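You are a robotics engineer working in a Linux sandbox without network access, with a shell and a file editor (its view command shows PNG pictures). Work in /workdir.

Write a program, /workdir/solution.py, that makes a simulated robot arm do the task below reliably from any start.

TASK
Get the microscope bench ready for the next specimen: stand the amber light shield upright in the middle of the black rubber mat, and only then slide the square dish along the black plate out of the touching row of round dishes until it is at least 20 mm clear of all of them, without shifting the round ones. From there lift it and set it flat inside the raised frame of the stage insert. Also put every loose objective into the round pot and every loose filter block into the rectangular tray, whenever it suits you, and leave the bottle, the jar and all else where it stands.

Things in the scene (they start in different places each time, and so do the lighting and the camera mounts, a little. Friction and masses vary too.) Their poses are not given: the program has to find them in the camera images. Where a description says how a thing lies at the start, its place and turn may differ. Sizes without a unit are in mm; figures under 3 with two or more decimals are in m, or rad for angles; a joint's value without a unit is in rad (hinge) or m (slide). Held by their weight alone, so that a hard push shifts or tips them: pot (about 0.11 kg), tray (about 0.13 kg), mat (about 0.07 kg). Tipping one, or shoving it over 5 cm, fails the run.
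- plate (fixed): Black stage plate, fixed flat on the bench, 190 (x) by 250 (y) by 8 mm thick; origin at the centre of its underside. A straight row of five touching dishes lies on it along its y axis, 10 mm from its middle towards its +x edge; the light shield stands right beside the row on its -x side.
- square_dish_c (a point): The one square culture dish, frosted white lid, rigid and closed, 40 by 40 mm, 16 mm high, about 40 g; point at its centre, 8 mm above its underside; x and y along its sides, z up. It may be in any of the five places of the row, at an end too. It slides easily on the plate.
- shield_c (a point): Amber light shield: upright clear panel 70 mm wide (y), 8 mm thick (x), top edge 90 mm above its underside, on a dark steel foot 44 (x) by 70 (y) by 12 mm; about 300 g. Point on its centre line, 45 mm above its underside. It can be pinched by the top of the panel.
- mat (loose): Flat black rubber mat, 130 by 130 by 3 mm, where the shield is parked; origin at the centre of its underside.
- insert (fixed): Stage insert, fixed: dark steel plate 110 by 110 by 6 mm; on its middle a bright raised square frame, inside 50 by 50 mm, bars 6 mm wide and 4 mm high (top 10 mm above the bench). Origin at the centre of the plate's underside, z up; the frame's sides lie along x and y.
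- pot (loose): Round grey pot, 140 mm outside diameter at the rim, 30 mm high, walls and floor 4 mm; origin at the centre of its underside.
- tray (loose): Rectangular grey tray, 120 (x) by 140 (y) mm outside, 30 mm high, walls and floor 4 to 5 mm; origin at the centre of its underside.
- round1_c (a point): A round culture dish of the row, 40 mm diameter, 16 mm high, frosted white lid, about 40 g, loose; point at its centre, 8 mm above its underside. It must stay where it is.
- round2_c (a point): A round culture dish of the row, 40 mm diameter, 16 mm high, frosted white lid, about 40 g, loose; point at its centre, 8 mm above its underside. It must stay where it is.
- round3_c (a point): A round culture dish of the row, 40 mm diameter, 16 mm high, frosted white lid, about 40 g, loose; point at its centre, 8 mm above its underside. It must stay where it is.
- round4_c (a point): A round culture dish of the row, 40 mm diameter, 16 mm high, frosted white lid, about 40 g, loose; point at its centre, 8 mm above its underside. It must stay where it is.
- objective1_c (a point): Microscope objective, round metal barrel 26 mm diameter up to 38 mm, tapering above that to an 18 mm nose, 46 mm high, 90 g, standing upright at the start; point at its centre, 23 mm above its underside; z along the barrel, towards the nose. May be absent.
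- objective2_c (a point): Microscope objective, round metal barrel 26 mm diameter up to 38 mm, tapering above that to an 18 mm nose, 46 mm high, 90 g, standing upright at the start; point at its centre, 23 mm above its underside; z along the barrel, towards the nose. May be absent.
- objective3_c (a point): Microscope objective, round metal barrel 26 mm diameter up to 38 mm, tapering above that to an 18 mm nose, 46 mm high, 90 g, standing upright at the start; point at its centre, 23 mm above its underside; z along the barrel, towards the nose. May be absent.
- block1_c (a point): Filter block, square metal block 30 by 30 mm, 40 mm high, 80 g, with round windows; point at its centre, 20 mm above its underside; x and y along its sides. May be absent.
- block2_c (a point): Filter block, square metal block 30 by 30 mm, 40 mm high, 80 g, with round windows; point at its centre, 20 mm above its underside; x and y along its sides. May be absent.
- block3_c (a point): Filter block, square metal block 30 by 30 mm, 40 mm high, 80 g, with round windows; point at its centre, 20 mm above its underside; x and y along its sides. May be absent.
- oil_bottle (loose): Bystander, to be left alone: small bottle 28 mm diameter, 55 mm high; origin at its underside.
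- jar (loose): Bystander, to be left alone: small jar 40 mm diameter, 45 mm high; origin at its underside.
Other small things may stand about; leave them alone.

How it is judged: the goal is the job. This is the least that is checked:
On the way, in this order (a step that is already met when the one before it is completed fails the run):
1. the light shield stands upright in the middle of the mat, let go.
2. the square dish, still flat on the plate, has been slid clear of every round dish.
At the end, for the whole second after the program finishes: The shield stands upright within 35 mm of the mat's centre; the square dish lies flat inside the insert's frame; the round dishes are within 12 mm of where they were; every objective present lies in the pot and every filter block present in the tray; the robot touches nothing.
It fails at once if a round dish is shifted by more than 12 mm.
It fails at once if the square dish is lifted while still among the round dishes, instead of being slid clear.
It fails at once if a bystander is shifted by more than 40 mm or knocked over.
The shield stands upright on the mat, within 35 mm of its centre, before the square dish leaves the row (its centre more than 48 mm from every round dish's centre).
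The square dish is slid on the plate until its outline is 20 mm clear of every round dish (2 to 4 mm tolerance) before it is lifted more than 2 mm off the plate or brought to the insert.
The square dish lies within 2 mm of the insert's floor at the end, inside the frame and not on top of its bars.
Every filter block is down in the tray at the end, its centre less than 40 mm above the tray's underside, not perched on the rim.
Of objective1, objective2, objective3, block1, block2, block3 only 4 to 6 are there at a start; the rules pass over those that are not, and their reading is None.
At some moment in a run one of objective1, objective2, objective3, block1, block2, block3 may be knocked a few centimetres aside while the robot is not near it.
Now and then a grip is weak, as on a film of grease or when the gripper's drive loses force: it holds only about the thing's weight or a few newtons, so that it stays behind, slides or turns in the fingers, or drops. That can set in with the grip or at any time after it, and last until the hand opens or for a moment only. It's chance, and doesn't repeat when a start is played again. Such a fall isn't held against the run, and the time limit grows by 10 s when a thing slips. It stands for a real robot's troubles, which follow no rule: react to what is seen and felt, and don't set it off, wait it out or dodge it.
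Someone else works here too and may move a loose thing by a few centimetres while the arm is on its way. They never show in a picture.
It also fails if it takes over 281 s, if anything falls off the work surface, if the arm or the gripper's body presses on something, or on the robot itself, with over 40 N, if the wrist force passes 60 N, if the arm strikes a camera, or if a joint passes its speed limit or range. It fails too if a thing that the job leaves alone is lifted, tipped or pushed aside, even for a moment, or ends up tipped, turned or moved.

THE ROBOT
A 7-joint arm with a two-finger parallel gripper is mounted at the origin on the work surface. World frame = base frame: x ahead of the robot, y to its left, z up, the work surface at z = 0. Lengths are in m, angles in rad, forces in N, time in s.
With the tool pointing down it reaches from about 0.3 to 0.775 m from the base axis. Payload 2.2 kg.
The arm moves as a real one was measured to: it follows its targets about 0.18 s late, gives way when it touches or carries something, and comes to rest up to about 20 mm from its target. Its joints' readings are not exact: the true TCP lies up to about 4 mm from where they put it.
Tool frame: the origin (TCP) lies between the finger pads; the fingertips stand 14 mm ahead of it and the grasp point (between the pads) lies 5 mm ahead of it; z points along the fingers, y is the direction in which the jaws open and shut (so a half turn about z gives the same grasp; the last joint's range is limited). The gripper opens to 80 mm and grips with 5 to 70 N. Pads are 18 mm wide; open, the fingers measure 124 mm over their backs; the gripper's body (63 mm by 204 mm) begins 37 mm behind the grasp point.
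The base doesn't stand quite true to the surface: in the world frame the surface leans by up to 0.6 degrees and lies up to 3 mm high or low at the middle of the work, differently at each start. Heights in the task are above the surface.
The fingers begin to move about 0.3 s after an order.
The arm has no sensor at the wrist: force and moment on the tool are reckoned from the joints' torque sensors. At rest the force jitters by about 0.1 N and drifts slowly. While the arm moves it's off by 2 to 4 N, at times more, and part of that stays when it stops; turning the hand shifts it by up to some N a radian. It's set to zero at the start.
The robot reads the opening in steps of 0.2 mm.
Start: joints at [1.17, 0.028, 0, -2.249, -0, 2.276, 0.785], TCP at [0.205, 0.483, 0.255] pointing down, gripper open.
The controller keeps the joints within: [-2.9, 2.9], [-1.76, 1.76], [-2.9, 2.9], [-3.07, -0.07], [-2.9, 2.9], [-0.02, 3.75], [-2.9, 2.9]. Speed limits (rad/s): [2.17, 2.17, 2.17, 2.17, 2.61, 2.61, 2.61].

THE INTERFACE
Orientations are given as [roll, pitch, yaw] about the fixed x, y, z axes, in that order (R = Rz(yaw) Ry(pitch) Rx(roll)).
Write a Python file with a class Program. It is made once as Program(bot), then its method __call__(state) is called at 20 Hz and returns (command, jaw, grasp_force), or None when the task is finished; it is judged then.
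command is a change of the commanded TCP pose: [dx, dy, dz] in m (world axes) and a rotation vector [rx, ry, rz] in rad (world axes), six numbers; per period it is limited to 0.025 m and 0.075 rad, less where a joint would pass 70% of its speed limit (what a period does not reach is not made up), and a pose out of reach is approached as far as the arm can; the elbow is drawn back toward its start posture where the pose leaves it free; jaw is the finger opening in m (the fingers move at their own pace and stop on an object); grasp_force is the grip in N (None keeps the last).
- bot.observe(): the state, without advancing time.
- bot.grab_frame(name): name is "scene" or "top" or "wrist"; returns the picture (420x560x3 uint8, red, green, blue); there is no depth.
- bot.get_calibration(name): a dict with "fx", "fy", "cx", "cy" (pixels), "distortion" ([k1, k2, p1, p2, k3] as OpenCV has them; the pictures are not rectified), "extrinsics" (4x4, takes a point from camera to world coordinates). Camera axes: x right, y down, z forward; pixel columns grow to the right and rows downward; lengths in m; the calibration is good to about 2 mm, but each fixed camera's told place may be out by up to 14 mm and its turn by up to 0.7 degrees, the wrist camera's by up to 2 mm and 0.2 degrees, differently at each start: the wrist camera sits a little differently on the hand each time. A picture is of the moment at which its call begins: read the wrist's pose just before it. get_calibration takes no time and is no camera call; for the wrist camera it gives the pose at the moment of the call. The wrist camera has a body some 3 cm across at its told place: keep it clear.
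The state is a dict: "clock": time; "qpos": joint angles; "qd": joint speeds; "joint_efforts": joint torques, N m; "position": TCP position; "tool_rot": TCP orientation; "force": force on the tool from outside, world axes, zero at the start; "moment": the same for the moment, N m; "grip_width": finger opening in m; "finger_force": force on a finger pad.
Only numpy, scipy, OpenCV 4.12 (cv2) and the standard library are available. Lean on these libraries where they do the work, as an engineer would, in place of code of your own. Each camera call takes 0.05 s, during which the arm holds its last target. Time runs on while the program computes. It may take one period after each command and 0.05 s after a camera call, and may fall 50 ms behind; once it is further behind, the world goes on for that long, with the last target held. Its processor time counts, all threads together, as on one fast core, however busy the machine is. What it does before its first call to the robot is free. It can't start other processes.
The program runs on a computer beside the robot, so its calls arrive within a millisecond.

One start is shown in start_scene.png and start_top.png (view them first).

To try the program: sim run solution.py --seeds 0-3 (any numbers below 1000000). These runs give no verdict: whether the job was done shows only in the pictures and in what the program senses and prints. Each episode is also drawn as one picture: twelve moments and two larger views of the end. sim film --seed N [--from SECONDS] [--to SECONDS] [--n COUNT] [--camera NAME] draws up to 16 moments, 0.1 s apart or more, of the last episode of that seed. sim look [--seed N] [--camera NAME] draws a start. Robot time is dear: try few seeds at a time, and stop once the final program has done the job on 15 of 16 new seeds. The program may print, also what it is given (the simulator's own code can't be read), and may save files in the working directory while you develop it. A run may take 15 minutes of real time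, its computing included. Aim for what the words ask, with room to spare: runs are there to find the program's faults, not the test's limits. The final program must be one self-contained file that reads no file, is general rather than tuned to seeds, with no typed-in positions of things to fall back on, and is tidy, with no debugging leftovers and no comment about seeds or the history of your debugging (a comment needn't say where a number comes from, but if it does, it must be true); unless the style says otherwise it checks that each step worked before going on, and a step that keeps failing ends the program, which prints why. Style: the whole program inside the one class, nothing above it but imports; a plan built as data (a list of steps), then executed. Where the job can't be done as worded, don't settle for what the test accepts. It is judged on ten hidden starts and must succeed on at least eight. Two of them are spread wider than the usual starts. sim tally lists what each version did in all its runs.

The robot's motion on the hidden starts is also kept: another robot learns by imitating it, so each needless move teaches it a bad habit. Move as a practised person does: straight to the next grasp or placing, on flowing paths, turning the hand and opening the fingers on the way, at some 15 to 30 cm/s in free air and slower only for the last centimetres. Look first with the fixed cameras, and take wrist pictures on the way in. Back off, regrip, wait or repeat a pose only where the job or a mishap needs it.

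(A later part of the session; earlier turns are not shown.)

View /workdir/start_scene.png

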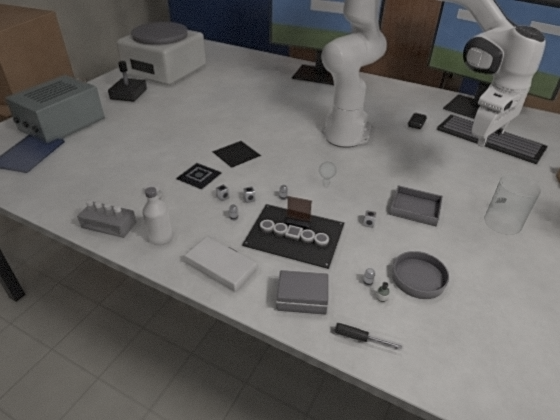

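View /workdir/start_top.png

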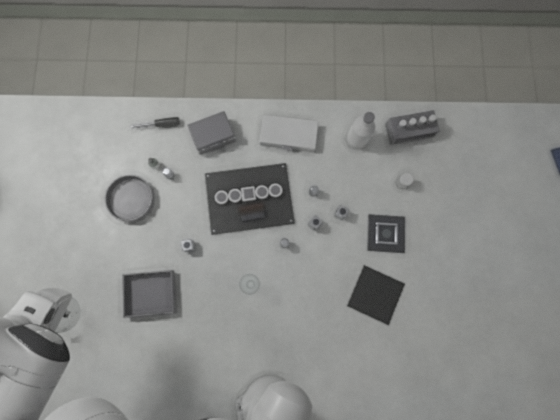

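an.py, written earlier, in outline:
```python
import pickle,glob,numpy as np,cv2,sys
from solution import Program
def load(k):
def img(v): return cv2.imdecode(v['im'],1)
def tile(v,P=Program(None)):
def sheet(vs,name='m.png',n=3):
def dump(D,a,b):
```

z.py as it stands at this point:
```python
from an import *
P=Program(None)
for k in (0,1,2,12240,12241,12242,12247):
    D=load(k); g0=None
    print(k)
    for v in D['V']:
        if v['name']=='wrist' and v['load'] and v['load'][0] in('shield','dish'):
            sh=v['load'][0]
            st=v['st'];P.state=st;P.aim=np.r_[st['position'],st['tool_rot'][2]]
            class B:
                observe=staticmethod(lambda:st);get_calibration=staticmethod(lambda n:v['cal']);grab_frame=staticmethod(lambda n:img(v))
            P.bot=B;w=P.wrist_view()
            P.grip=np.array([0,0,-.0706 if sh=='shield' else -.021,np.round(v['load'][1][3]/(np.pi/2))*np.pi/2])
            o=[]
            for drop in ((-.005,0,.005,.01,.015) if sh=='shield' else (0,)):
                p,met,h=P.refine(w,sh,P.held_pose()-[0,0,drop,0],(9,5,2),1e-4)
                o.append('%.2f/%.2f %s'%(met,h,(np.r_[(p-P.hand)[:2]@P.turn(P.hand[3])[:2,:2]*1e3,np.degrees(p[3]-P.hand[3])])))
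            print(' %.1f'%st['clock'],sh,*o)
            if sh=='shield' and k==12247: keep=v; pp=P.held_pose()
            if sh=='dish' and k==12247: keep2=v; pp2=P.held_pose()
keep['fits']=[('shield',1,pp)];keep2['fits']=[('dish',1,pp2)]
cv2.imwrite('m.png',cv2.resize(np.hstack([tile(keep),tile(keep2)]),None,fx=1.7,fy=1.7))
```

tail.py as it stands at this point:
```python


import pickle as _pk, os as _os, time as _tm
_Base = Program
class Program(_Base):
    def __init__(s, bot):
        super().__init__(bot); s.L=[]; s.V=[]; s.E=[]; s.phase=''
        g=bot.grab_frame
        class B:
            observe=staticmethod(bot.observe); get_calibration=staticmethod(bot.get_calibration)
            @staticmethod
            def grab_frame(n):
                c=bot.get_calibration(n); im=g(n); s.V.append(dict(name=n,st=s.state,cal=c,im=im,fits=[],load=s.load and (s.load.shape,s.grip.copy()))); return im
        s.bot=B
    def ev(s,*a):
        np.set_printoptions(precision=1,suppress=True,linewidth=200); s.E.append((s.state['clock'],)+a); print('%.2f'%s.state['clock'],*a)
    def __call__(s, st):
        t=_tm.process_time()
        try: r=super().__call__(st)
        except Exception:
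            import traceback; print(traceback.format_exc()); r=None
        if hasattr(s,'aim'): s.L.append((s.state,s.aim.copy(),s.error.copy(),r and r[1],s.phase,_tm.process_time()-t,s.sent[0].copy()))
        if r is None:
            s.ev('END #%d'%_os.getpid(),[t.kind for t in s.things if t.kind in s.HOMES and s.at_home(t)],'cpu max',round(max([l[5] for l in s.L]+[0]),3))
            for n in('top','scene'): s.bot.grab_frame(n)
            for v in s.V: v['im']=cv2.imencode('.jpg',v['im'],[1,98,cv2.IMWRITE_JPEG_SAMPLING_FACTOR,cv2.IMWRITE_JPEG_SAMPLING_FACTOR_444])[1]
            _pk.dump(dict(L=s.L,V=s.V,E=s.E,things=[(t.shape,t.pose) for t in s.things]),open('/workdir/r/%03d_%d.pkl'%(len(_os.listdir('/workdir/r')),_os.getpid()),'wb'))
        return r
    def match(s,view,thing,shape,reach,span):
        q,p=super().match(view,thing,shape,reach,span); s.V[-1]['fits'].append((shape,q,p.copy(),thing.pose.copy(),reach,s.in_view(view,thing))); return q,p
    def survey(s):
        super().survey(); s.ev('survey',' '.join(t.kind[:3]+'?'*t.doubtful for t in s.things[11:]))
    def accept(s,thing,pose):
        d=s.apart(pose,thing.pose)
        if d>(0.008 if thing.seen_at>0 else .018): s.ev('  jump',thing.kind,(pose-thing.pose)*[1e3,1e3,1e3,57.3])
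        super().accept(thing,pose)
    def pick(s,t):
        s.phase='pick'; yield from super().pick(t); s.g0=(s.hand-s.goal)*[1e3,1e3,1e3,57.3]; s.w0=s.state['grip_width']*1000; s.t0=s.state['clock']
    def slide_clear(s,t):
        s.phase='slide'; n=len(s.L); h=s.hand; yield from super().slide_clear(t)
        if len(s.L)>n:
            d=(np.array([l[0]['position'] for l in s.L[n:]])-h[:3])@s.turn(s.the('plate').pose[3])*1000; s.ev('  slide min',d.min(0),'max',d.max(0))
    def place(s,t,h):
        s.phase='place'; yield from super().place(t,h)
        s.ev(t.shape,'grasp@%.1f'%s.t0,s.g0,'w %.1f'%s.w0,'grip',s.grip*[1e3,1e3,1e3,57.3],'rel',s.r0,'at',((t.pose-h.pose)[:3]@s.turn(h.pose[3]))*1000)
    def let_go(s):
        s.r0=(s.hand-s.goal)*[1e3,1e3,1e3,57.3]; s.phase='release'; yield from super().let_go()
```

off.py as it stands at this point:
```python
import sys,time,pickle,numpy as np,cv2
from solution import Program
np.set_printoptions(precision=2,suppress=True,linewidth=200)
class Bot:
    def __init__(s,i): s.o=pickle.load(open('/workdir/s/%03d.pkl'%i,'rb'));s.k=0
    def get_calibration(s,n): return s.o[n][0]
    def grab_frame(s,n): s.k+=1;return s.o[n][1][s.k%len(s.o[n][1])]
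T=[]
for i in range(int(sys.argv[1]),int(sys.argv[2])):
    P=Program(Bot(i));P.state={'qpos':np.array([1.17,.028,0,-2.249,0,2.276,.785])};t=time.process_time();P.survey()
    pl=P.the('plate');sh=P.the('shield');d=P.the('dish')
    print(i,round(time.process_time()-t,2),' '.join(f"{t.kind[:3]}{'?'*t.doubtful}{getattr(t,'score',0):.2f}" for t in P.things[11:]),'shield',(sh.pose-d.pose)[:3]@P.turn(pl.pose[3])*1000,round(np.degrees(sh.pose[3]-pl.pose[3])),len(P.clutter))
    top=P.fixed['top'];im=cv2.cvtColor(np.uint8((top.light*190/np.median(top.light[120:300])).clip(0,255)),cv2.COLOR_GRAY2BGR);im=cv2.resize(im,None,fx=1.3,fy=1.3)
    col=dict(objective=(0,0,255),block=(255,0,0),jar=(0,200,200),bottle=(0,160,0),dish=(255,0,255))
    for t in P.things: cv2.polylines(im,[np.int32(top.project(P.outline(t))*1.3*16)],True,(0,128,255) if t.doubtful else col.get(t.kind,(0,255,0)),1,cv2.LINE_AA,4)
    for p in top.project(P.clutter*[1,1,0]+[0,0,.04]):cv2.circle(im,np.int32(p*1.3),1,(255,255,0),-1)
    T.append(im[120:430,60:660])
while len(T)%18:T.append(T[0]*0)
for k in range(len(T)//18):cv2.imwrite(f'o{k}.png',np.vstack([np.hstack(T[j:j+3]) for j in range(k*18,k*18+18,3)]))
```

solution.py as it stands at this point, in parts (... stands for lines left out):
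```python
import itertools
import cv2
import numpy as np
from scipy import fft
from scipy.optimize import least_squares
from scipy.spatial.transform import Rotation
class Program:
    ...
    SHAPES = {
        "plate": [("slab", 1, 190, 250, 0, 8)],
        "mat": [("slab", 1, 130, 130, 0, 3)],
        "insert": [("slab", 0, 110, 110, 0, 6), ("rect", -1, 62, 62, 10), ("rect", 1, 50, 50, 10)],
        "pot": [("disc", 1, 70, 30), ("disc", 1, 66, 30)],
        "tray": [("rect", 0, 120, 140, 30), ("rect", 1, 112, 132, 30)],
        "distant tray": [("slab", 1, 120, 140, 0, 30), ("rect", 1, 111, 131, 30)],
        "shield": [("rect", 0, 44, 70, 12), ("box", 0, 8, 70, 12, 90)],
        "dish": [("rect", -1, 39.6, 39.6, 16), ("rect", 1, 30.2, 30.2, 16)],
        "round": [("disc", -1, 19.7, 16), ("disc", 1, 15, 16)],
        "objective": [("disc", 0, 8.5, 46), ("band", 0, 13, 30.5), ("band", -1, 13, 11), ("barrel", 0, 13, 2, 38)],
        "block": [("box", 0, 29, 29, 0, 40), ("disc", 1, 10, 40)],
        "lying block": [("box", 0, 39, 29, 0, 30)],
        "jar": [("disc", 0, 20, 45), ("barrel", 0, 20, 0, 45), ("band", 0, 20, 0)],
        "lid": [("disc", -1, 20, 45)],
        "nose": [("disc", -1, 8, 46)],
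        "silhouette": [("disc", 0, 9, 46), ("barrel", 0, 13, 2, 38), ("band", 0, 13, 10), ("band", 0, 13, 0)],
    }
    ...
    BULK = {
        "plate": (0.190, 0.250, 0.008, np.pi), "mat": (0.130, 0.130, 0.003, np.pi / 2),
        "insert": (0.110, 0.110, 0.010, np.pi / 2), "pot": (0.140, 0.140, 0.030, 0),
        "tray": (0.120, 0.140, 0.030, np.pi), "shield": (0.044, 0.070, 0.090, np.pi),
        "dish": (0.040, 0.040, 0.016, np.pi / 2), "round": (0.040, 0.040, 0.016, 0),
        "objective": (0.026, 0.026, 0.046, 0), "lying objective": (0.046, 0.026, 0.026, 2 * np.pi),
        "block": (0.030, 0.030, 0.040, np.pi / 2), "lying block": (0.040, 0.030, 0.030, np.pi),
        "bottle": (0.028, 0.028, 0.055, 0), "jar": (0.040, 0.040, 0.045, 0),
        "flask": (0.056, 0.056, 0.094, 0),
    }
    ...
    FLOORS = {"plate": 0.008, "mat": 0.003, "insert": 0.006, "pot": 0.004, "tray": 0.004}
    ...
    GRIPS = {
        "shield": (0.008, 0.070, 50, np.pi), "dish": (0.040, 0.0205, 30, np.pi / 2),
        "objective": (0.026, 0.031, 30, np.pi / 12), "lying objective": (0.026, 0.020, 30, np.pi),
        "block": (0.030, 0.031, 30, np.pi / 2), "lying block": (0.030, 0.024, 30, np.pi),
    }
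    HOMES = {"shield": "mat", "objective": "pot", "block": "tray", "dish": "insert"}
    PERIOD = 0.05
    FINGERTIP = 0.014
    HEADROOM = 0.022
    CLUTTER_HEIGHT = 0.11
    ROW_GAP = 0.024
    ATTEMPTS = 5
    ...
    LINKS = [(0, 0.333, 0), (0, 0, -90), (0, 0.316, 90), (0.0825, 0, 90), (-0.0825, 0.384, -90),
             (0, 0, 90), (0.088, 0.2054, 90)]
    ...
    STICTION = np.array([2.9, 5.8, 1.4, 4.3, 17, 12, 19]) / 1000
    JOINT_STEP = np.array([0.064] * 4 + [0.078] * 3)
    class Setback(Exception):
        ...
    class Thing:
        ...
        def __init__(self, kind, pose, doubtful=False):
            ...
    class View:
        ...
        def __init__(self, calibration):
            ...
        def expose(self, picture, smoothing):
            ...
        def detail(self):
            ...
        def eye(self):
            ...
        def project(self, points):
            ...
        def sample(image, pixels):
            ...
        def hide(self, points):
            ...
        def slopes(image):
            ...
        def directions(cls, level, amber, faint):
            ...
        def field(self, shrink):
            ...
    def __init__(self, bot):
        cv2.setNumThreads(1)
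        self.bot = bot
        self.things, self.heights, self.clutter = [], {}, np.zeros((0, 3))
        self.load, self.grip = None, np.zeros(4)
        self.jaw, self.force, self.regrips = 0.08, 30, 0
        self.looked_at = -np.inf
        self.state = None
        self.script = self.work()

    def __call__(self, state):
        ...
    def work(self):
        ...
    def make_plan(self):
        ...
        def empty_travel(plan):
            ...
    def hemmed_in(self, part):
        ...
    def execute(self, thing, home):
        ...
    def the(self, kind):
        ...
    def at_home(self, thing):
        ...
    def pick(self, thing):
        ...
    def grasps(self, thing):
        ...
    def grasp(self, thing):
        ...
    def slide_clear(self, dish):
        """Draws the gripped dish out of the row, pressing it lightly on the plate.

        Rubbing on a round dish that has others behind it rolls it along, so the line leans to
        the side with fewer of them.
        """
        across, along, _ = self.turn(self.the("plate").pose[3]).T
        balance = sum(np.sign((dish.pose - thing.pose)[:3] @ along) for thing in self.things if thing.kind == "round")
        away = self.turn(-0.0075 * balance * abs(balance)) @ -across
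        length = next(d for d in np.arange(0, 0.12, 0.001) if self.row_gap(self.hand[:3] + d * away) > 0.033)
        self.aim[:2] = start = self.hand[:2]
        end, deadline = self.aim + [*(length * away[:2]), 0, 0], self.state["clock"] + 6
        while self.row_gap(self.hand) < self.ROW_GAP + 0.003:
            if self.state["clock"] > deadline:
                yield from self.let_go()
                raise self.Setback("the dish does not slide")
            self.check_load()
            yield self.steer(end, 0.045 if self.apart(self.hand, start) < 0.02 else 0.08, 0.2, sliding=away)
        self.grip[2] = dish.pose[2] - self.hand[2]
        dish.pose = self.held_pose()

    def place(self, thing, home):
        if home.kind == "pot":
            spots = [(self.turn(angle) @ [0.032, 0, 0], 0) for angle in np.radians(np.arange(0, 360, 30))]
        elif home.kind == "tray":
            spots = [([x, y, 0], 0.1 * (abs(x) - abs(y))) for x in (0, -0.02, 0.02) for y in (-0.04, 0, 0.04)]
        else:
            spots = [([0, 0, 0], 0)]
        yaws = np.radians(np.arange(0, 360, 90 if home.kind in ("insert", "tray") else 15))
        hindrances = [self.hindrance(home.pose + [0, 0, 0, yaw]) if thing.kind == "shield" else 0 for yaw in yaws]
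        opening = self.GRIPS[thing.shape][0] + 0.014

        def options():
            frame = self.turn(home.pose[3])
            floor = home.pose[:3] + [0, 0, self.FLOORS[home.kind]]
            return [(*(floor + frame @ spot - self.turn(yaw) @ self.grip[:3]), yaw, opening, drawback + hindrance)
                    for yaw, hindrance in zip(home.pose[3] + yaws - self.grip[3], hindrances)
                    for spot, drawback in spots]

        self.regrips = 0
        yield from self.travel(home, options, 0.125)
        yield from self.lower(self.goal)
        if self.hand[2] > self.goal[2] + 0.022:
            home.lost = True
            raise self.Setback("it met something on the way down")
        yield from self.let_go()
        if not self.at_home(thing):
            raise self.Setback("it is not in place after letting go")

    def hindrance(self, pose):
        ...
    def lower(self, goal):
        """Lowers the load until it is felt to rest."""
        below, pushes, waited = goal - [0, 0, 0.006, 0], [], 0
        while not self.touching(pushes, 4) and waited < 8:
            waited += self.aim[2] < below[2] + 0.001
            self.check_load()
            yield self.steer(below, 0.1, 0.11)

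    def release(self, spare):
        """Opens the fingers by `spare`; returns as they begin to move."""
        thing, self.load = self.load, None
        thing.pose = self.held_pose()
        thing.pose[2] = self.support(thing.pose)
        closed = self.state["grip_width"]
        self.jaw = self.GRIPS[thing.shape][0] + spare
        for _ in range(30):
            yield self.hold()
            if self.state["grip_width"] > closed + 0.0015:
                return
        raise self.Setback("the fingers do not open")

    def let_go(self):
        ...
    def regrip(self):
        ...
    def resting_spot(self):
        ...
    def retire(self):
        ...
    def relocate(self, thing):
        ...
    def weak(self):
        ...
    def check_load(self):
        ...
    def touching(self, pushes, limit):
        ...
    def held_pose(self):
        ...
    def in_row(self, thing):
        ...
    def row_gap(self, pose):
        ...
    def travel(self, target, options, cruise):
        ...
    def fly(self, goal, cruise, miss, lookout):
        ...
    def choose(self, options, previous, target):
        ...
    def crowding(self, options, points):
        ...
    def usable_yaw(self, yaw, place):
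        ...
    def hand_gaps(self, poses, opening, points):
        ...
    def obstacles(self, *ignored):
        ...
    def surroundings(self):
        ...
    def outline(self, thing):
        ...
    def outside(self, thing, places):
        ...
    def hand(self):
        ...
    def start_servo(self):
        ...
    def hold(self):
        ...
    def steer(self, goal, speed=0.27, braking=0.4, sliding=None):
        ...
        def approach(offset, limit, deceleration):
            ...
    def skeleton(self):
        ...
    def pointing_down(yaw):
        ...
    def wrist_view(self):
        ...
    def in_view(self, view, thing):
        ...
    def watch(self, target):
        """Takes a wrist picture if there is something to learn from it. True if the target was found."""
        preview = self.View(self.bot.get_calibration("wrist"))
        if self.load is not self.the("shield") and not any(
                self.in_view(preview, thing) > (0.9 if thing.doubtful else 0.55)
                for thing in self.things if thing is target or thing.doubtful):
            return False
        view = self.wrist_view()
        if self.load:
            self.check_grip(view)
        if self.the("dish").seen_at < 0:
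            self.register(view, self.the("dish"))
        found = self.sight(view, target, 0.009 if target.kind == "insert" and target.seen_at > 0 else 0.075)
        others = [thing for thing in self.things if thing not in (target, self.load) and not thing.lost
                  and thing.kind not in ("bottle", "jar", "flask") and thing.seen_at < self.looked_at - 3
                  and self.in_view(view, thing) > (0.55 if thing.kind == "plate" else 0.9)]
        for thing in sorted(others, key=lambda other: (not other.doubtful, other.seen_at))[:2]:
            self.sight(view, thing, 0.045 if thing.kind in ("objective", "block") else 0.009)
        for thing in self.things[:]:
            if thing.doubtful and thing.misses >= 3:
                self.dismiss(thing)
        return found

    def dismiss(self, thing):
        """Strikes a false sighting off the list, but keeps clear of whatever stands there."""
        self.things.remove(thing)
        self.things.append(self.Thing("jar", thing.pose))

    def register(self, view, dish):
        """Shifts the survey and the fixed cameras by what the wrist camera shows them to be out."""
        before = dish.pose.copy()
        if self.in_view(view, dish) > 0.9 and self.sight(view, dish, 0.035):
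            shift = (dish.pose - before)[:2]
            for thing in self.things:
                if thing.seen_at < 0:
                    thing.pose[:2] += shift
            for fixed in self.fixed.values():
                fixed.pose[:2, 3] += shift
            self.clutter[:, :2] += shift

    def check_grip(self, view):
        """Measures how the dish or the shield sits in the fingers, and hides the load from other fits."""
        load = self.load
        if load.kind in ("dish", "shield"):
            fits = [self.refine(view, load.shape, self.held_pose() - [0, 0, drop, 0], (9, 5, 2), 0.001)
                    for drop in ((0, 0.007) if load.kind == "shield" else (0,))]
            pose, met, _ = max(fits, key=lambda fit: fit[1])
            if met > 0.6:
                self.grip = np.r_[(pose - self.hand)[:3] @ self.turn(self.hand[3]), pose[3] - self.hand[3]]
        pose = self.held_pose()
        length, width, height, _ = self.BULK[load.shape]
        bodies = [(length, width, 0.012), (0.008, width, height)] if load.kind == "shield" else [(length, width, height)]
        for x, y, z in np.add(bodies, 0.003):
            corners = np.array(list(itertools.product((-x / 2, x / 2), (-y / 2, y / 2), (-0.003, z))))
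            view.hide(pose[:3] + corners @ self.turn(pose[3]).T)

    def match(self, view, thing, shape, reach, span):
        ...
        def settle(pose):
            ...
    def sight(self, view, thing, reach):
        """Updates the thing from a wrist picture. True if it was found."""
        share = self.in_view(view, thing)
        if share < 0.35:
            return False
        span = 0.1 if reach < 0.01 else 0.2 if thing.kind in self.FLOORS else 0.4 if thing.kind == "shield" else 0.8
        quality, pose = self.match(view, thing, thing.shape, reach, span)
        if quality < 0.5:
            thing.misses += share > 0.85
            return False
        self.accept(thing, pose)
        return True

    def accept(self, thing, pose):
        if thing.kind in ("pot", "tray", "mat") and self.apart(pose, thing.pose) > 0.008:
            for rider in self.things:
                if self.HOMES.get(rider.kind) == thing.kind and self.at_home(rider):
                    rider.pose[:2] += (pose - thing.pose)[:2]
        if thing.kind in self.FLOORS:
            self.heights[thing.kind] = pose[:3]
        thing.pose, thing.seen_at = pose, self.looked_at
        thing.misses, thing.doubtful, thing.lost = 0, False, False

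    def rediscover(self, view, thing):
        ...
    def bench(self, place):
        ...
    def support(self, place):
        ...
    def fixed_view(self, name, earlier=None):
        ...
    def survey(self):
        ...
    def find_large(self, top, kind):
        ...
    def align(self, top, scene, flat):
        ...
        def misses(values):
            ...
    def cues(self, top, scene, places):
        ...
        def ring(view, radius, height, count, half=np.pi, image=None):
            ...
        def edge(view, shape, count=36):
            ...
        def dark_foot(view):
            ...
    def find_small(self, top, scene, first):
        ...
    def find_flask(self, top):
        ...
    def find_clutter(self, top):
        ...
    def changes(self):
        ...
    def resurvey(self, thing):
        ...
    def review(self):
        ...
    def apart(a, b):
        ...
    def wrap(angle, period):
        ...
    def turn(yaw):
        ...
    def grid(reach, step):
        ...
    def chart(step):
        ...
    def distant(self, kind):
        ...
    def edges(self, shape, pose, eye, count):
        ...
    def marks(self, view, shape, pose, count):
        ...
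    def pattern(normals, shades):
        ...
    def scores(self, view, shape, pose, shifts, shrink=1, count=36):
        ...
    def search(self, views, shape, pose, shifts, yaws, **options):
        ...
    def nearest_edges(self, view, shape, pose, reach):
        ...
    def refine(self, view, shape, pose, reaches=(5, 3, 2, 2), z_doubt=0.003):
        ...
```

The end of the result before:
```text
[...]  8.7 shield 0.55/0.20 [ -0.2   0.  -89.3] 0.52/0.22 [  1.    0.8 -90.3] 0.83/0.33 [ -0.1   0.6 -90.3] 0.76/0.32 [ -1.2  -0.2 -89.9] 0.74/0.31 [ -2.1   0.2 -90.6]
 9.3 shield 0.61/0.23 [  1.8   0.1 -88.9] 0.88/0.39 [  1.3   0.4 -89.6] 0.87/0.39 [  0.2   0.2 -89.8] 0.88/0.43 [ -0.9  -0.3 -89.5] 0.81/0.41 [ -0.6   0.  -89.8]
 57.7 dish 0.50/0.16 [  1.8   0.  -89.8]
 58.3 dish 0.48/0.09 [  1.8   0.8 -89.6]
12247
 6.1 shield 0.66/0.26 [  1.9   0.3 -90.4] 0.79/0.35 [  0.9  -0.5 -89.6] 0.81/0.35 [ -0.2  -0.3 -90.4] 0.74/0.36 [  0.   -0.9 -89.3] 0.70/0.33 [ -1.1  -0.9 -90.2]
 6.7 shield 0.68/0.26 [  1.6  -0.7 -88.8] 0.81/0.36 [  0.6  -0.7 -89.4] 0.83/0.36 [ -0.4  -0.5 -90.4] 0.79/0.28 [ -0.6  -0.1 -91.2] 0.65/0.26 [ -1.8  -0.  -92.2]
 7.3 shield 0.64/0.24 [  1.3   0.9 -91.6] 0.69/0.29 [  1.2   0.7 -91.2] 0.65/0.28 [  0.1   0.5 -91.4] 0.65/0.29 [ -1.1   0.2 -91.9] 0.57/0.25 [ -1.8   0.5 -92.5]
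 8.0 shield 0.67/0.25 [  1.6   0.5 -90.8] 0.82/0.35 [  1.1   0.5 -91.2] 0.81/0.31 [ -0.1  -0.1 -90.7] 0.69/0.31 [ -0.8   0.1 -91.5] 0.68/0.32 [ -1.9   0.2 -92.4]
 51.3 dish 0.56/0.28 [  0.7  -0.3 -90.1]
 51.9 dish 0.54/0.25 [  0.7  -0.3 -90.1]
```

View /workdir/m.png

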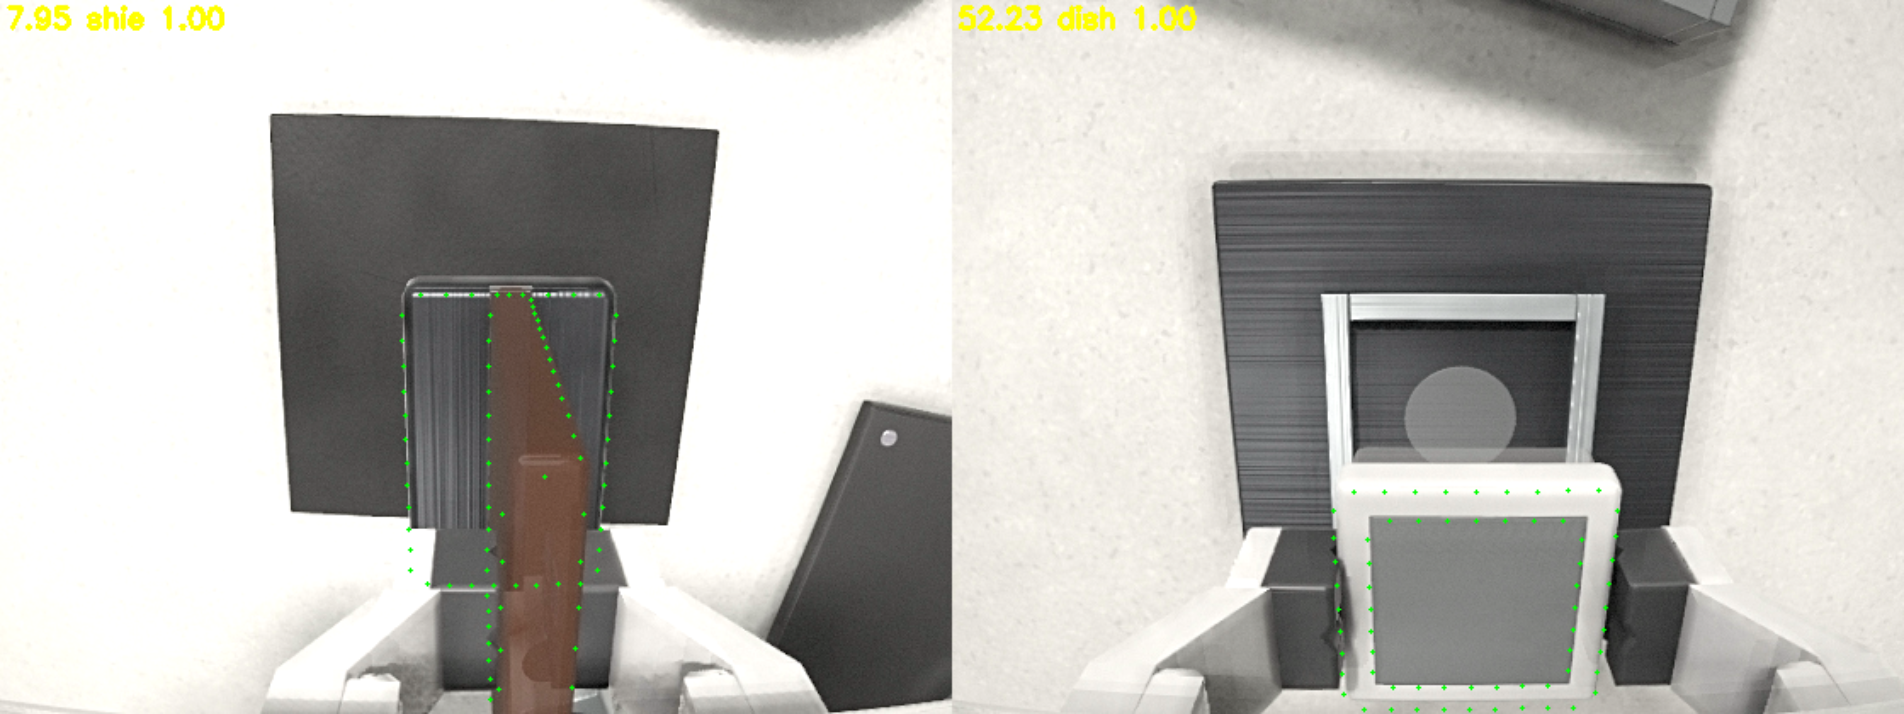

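```bash
cd /workdir && python3 - <<'E'
s=open('solution.py').read()
def rep(a,b,n=1):
    global s
    assert s.count(a)==n,(s.count(a),a)
    s=s.replace(a,b)
a=s.index('        """Measures how the dish or the shield');b=s.index('        pose = self.held_pose()\n        length, width')
s=s[:a]+'''        """Measures how the dish sits in the fingers, and hides the load from other fits."""
        load = self.load
        if load.kind == "dish":
            pose, met, _ = self.refine(view, "held dish", self.held_pose(), (12, 6, 3), 1e-4)
            if met > 0.7:
                self.grip[[0, 1, 3]] = *((pose - self.hand)[:3] @ self.turn(self.hand[3]))[:2], pose[3] - self.hand[3]
'''+s[b:]
rep('''        "round": [("disc", -1''','''        "held dish": [("rect", 1, 30.2, 30.2, 16)],
        "round": [("disc", -1''')
rep('''        if self.load is not self.the("shield") and not any(
                self.in_view(preview, thing) > (0.9 if thing.doubtful else 0.55)
                for thing in self.things if thing is target or thing.doubtful):''','''        if not any(self.in_view(preview, thing) > (0.9 if thing.doubtful else 0.55)
                   for thing in self.things if thing is target or thing.doubtful):''')
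rep('''        if self.hand[2] > self.goal[2] + 0.022:''','''        if home.kind != "mat" and self.hand[2] > self.goal[2] + 0.022:''')
rep("goal - [0, 0, 0.006, 0], [], 0","goal - [0, 0, 0.008, 0], [], 0")
open('solution.py','w').write(s)
E
cat > z.py <<'E'
from an import *
D=load(12240); fits(D,15,25,['tray'])
sheet([v for v in D['V'] if 21.4<v['st']['clock']<23.1][:6])
P=Program(None)
for k in (0,1,2,12240,12241,12242,12247):
    D=load(k)
    for v in D['V']:
        if v['name']=='wrist' and v['load'] and v['load'][0]=='dish':
            st=v['st'];P.state=st;P.aim=np.r_[st['position'],st['tool_rot'][2]]
            class B:
                observe=staticmethod(lambda:st);get_calibration=staticmethod(lambda n:v['cal']);grab_frame=staticmethod(lambda n:img(v))
            P.bot=B;w=P.wrist_view();P.grip=np.array([0,0,-.021,-np.pi/2])
            p,met,h=P.refine(w,'held dish',P.held_pose(),(12,6,3),1e-4)
            print(k,'%.2f'%met,np.r_[(p-P.hand)[:2]@P.turn(P.hand[3])[:2,:2]*1e3,np.degrees(p[3]-P.hand[3])],end=' ')
    print()
E
python3 z.py
```

View /workdir/m.png

```text
16.11 z124 tray 0.78 [ 360.1 -278.3   -2.5    2.6] view 0.40 0.075 [  0.    0.  -31.4 -90. ]
16.41 z118 tray 0.87 [ 360.7 -277.5   -3.1    2.7] view 0.50 0.075 [  0.    0.  -31.4 -90. ]
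22.10 z116 tray 0.58 [ 357.7 -257.6   -2.7    2.5] view 0.40 0.075 [  0.    0.  -31.4 -90. ]
22.41 z121 tray 0.87 [ 360.3 -277.3   -2.7    2.6] view 0.60 0.075 [  0.    0.  -31.4 -90. ]
22.71 z120 tray 0.96 [ 361.1 -278.1   -3.     2.7] view 0.70 0.075 [  0.    0.  -31.4 -90. ]
23.01 z122 tray 0.93 [ 361.9 -278.1   -3.6    2.7] view 0.80 0.075 [  0.    0.  -31.4 -90. ]
23.31 z95 tray 0.00 [ 363.  -281.2   -3.9    2.7] view 0.60 0.075 [  0.    0.  -31.4 -90. ]
0 0.63 [ -1.7  -0.5 -89.9] 0 0.63 [ -1.6  -0.5 -90. ] 0 0.63 [ -1.6  -0.5 -89.9] 0 0.65 [ -1.6  -0.4 -89.9] 
1 0.59 [  2.3  -1.9 -89.2] 1 0.62 [  2.2  -0.5 -89.7] 1 0.58 [  2.2  -2.  -89.8] 1 0.62 [  2.2  -1.1 -89.5] 
2 0.64 [  0.3  -2.1 -89.8] 2 0.63 [  0.3  -3.1 -90. ] 2 0.63 [  0.3  -2.4 -89.7] 2 0.63 [  0.3  -2.4 -89.8] 
12240 0.31 [  0.8  -2.6 -90.1] 12240 0.32 [  0.8  -2.  -90. ] 12240 0.32 [  0.8  -2.4 -89.8] 12240 0.50 [  0.8  -2.5 -89.8] 12240 0.34 [  0.8  -2.4 -89.9] 
12241 0.51 [  0.5  -2.9 -90.6] 12241 0.50 [  0.5  -2.4 -90.1] 12241 0.55 [  0.6  -2.2 -90. ] 12241 0.62 [  0.5  -2.4 -90.6] 12241 0.63 [  0.6  -2.4 -90.2] 12241 0.64 [  0.6  -1.6 -90.2] 
12242 0.99 [  1.8   0.6 -89.8] 12242 0.96 [  1.8   0.5 -89.7] 12242 0.96 [  1.8   0.1 -89.8] 12242 0.96 [  1.8   0.3 -90.1] 
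12247 0.63 [  0.6  -3.  -90. ] 12247 0.63 [  0.6  -2.7 -90.1] 12247 0.63 [  0.6  -2.9 -90.1] 12247 0.99 [  0.7  -0.3 -90.2] 12247 0.64 [  0.7  -2.2 -90.4]
```

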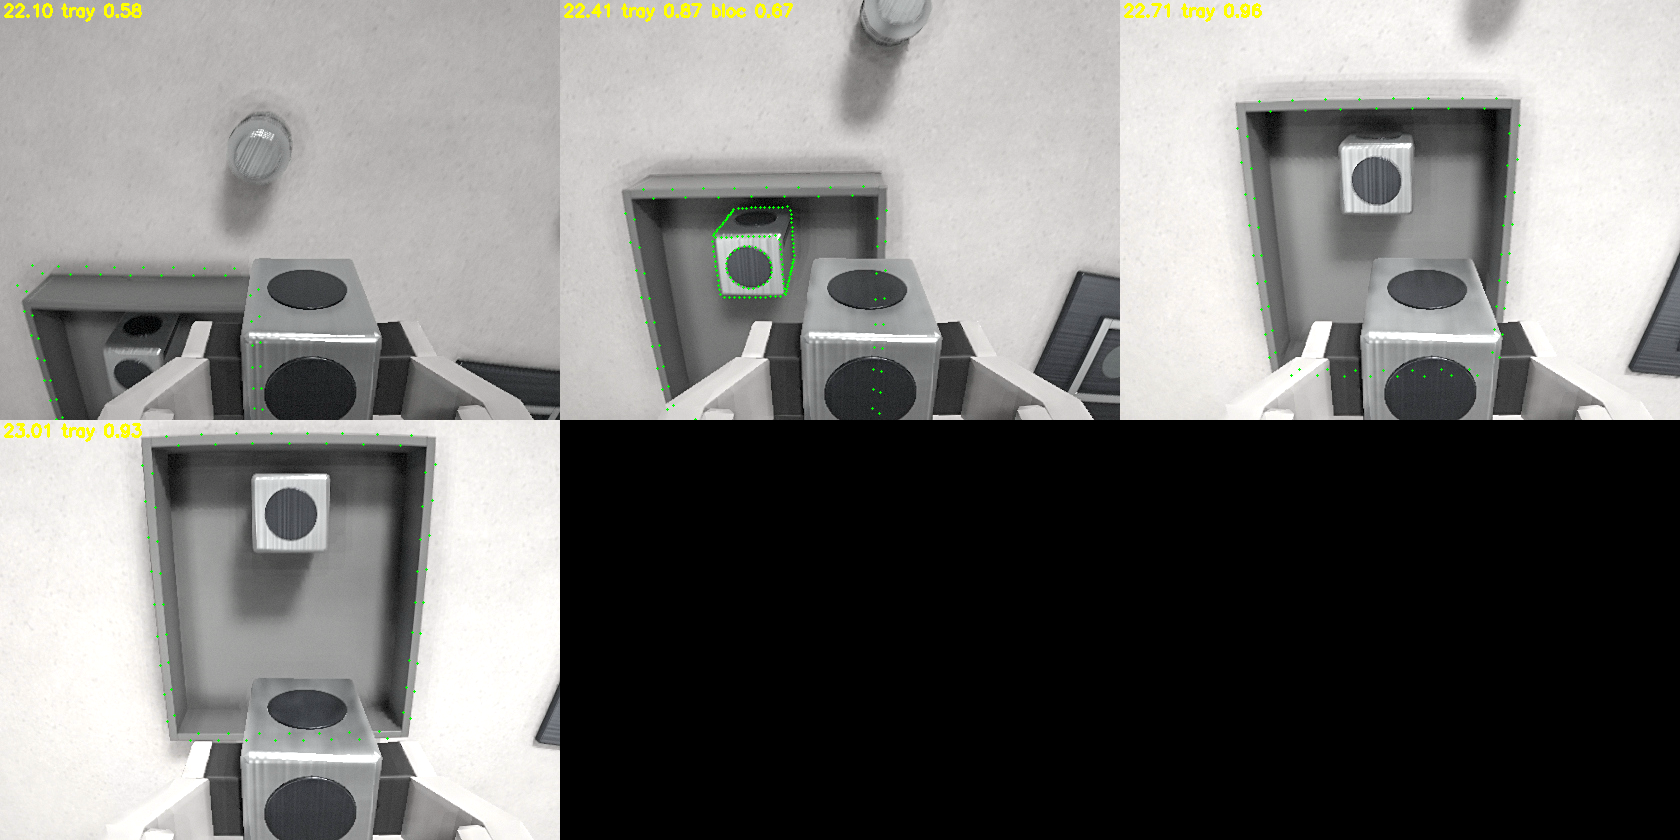

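```bash
cd /workdir && python3 - <<'E'
s=open('solution.py').read()
def rep(a,b,n=1):
    global s
    assert s.count(a)==n,(s.count(a),a)
    s=s.replace(a,b)
rep('''        "held dish": [("rect", 1, 30.2, 30.2, 16)],
''','')
rep('''            pose, met, _ = self.refine(view, "held dish", self.held_pose(), (12, 6, 3), 1e-4)
            if met > 0.7:
                self.grip[[0, 1, 3]] = *((pose - self.hand)[:3] @ self.turn(self.hand[3]))[:2], pose[3] - self.hand[3]
''','''            pose, met, _ = self.refine(view, "dish", self.held_pose(), (9, 5, 2), 1e-4)
            if met > 0.3:
                self.grip[0] = (pose - self.hand)[:3] @ self.turn(self.hand[3])[:, 0]
''')
rep("Measures how the dish sits in the fingers","Measures where the dish sits along the pads")
rep('''        if self.the("dish").seen_at < 0:
            self.register(view, self.the("dish"))
''','')
rep('''            self.sight(view, thing, 0.045 if thing.kind in ("objective", "block") else 0.009)''','''            reach = 0.045 if thing.kind in ("objective", "block") else 0.018 if thing.seen_at < 0 else 0.009
            self.sight(view, thing, reach)''')
a=s.index('    def register(self');b=s.index('    def check_grip')
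s=s[:a]+'''    def register(self, offset):
        """Shifts the survey and the fixed cameras by the mean of what first wrist sightings show them to be out."""
        self.sightings += 1
        shift = offset / self.sightings
        for thing in self.things:
            if thing.seen_at < 0:
                thing.pose[:2] += shift
        for fixed in self.fixed.values():
            fixed.pose[:2, 3] += shift
        self.clutter[:, :2] += shift

'''+s[b:]
rep('''        if thing.kind in ("pot", "tray", "mat") and self.apart(pose, thing.pose) > 0.008:
            for rider in self.things:
                if self.HOMES.get(rider.kind) == thing.kind and self.at_home(rider):
                    rider.pose[:2] += (pose - thing.pose)[:2]
''','''        offset = (pose - thing.pose)[:2]
        if thing.kind in ("pot", "tray", "mat"):
            for rider in self.things:
                if np.hypot(*offset) > 0.008 and self.HOMES.get(rider.kind) == thing.kind and self.at_home(rider):
                    rider.pose[:2] += offset
        elif thing.seen_at < 0 and np.hypot(*offset) < 0.02:
            self.register(offset)
''')
rep('''        if quality < 0.5:
            thing.misses +=''','''        if quality < (0.7 if share < 0.55 and self.apart(pose, thing.pose) > 0.008 else 0.5):
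            thing.misses +=''')
rep("self.looked_at = -np.inf\n        self.state","self.looked_at, self.sightings = -np.inf, 0\n        self.state")
open('solution.py','w').write(s)
s=open('tail.py').read()
rep("' '.join(t.kind[:3]+'?'*t.doubtful for t in s.things[11:]))","' '.join(t.kind[:3]+'?'*t.doubtful for t in s.things[11:])); s.rounds0=None")
rep("    def accept(s,thing,pose):",'''    def make_plan(s):
        p=super().make_plan()
        if p: s.ev('plan',' '.join(t.kind[:3] for t,h in p))
        return p
    def register(s,o):
        super().register(o); s.R=getattr(s,'R',[])+[o*1e3]
    def grasp(s,t):
        o=np.array([[*s.goal,s.jaw]]); r=[]
        for pts in (s.obstacles(t),s.clutter):
            g,tp=s.hand_gaps(o,s.jaw,pts); r.append(np.maximum(g,o[0,2]-tp).min(initial=.099)*1e3)
        s.room=np.array(r); yield from super().grasp(t)
    def accept(s,thing,pose):''')
rep("'w %.1f'%s.w0,","'room',s.room,'w %.1f'%s.w0,")
rep("'cpu max',","'reg',np.array(getattr(s,'R',[0])[:4]).ravel(),'cpu max',")
open('tail.py','w').write(s)
E
cat > z.py <<'E'
import sys,pickle,time,numpy as np,cv2
from solution import Program
np.set_printoptions(precision=0,suppress=True,linewidth=200)
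exec(open('off.py').read().split('T=[]')[0].replace('precision=2','precision=0'))
for i in range(40):
    P=Program(Bot(i));P.state={'qpos':np.array([1.17,.028,0,-2.249,0,2.276,.785])};P.survey();P.aim=np.array([.205,.483,.255,.385])
    t=time.process_time();plan=P.make_plan();t=time.process_time()-t;o=[]
    for th,home in plan:
        op=P.grasps(th);j=P.choose(op,None,th);g=np.array([op[j]]);r=[]
        if th.kind=='dish': g=np.vstack([g,g]);g[1,:3]-=.068*P.turn(P.the('plate').pose[3])[:,0]
        for pts in (P.obstacles(th,*[x for x in P.things if x.kind=='round']),P.clutter):
            a,b=P.hand_gaps(g,g[0,4],pts);r.append(np.maximum(a,g[0,2]-b).min(initial=.099)*1e3)
        o.append('%s%s%s'%(th.kind[:3],'(%d,%d)'%tuple(r) if min(r)<10 else '','*' if g[0,5]>.01 else ''))
        P.aim=g[0,:4]
        if th.kind=='shield':
            ys=np.radians(np.arange(0,180,15));h=[P.hindrance(home.pose+[0,0,0,y])+.004*abs(P.wrap(home.pose[3]+y-th.pose[3],np.pi)) for y in ys];th.pose=home.pose+[0,0,0,ys[np.argmin(h)]]
        elif th.kind!='dish':P.things.remove(th)
    print(i,'%.2f'%t,*o)
E
OMP_NUM_THREADS=1 python3 z.py
```

```text
0 0.02 shi obj obj obj blo blo blo dis
1 0.01 shi obj blo obj blo dis
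2 0.01 shi blo blo obj obj blo obj dis
3 0.02 shi obj blo blo obj blo obj(99,-8) dis
4 0.01 shi obj blo blo blo obj dis
5 0.01 blo shi obj obj blo(23,6) blo dis
6 0.01 shi blo obj obj blo dis
7 0.01 blo shi blo obj blo obj obj dis
8 0.02 shi blo blo blo obj obj obj dis
9 0.01 shi blo obj blo obj blo dis
10 0.01 shi obj obj blo blo(23,0) blo dis
11 0.02 shi obj blo(29,3) blo blo obj obj dis
12 0.01 shi obj obj blo blo dis
13 0.02 shi blo(33,8) blo blo obj obj obj dis
14 0.01 shi obj obj obj blo blo dis
15 0.02 shi obj obj obj blo blo blo dis
16 0.01 shi obj blo(8,25) blo obj dis
17 0.01 shi blo obj blo obj dis
18 0.01 shi obj obj blo blo dis
19 0.01 blo shi obj(8,14) obj obj blo(99,5) blo dis
20 0.01 shi obj blo blo obj dis
21 0.01 shi obj obj blo blo obj dis
22 0.01 shi blo obj blo blo dis
23 0.02 shi obj blo obj obj blo blo dis
24 0.02 shi obj obj obj blo blo blo dis
25 0.02 shi blo blo(17,2) obj obj obj blo dis
26 0.01 shi obj obj obj blo blo dis
27 0.02 shi blo blo obj obj obj blo dis
28 0.01 shi blo obj obj obj dis
29 0.01 shi blo(17,9) blo obj blo obj dis
30 0.02 shi obj blo obj blo obj blo dis
31 0.01 shi blo blo obj obj blo dis
32 0.01 obj shi obj blo blo obj dis
33 0.02 shi blo obj blo obj obj blo dis
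34 0.01 shi blo(99,5) blo obj obj blo dis
35 0.02 shi obj obj obj blo blo blo dis
36 0.01 shi obj blo blo obj dis
37 0.01 shi obj obj blo blo dis
38 0.01 shi blo blo blo(8,55) obj obj dis
39 0.01 shi obj obj blo blo dis
```

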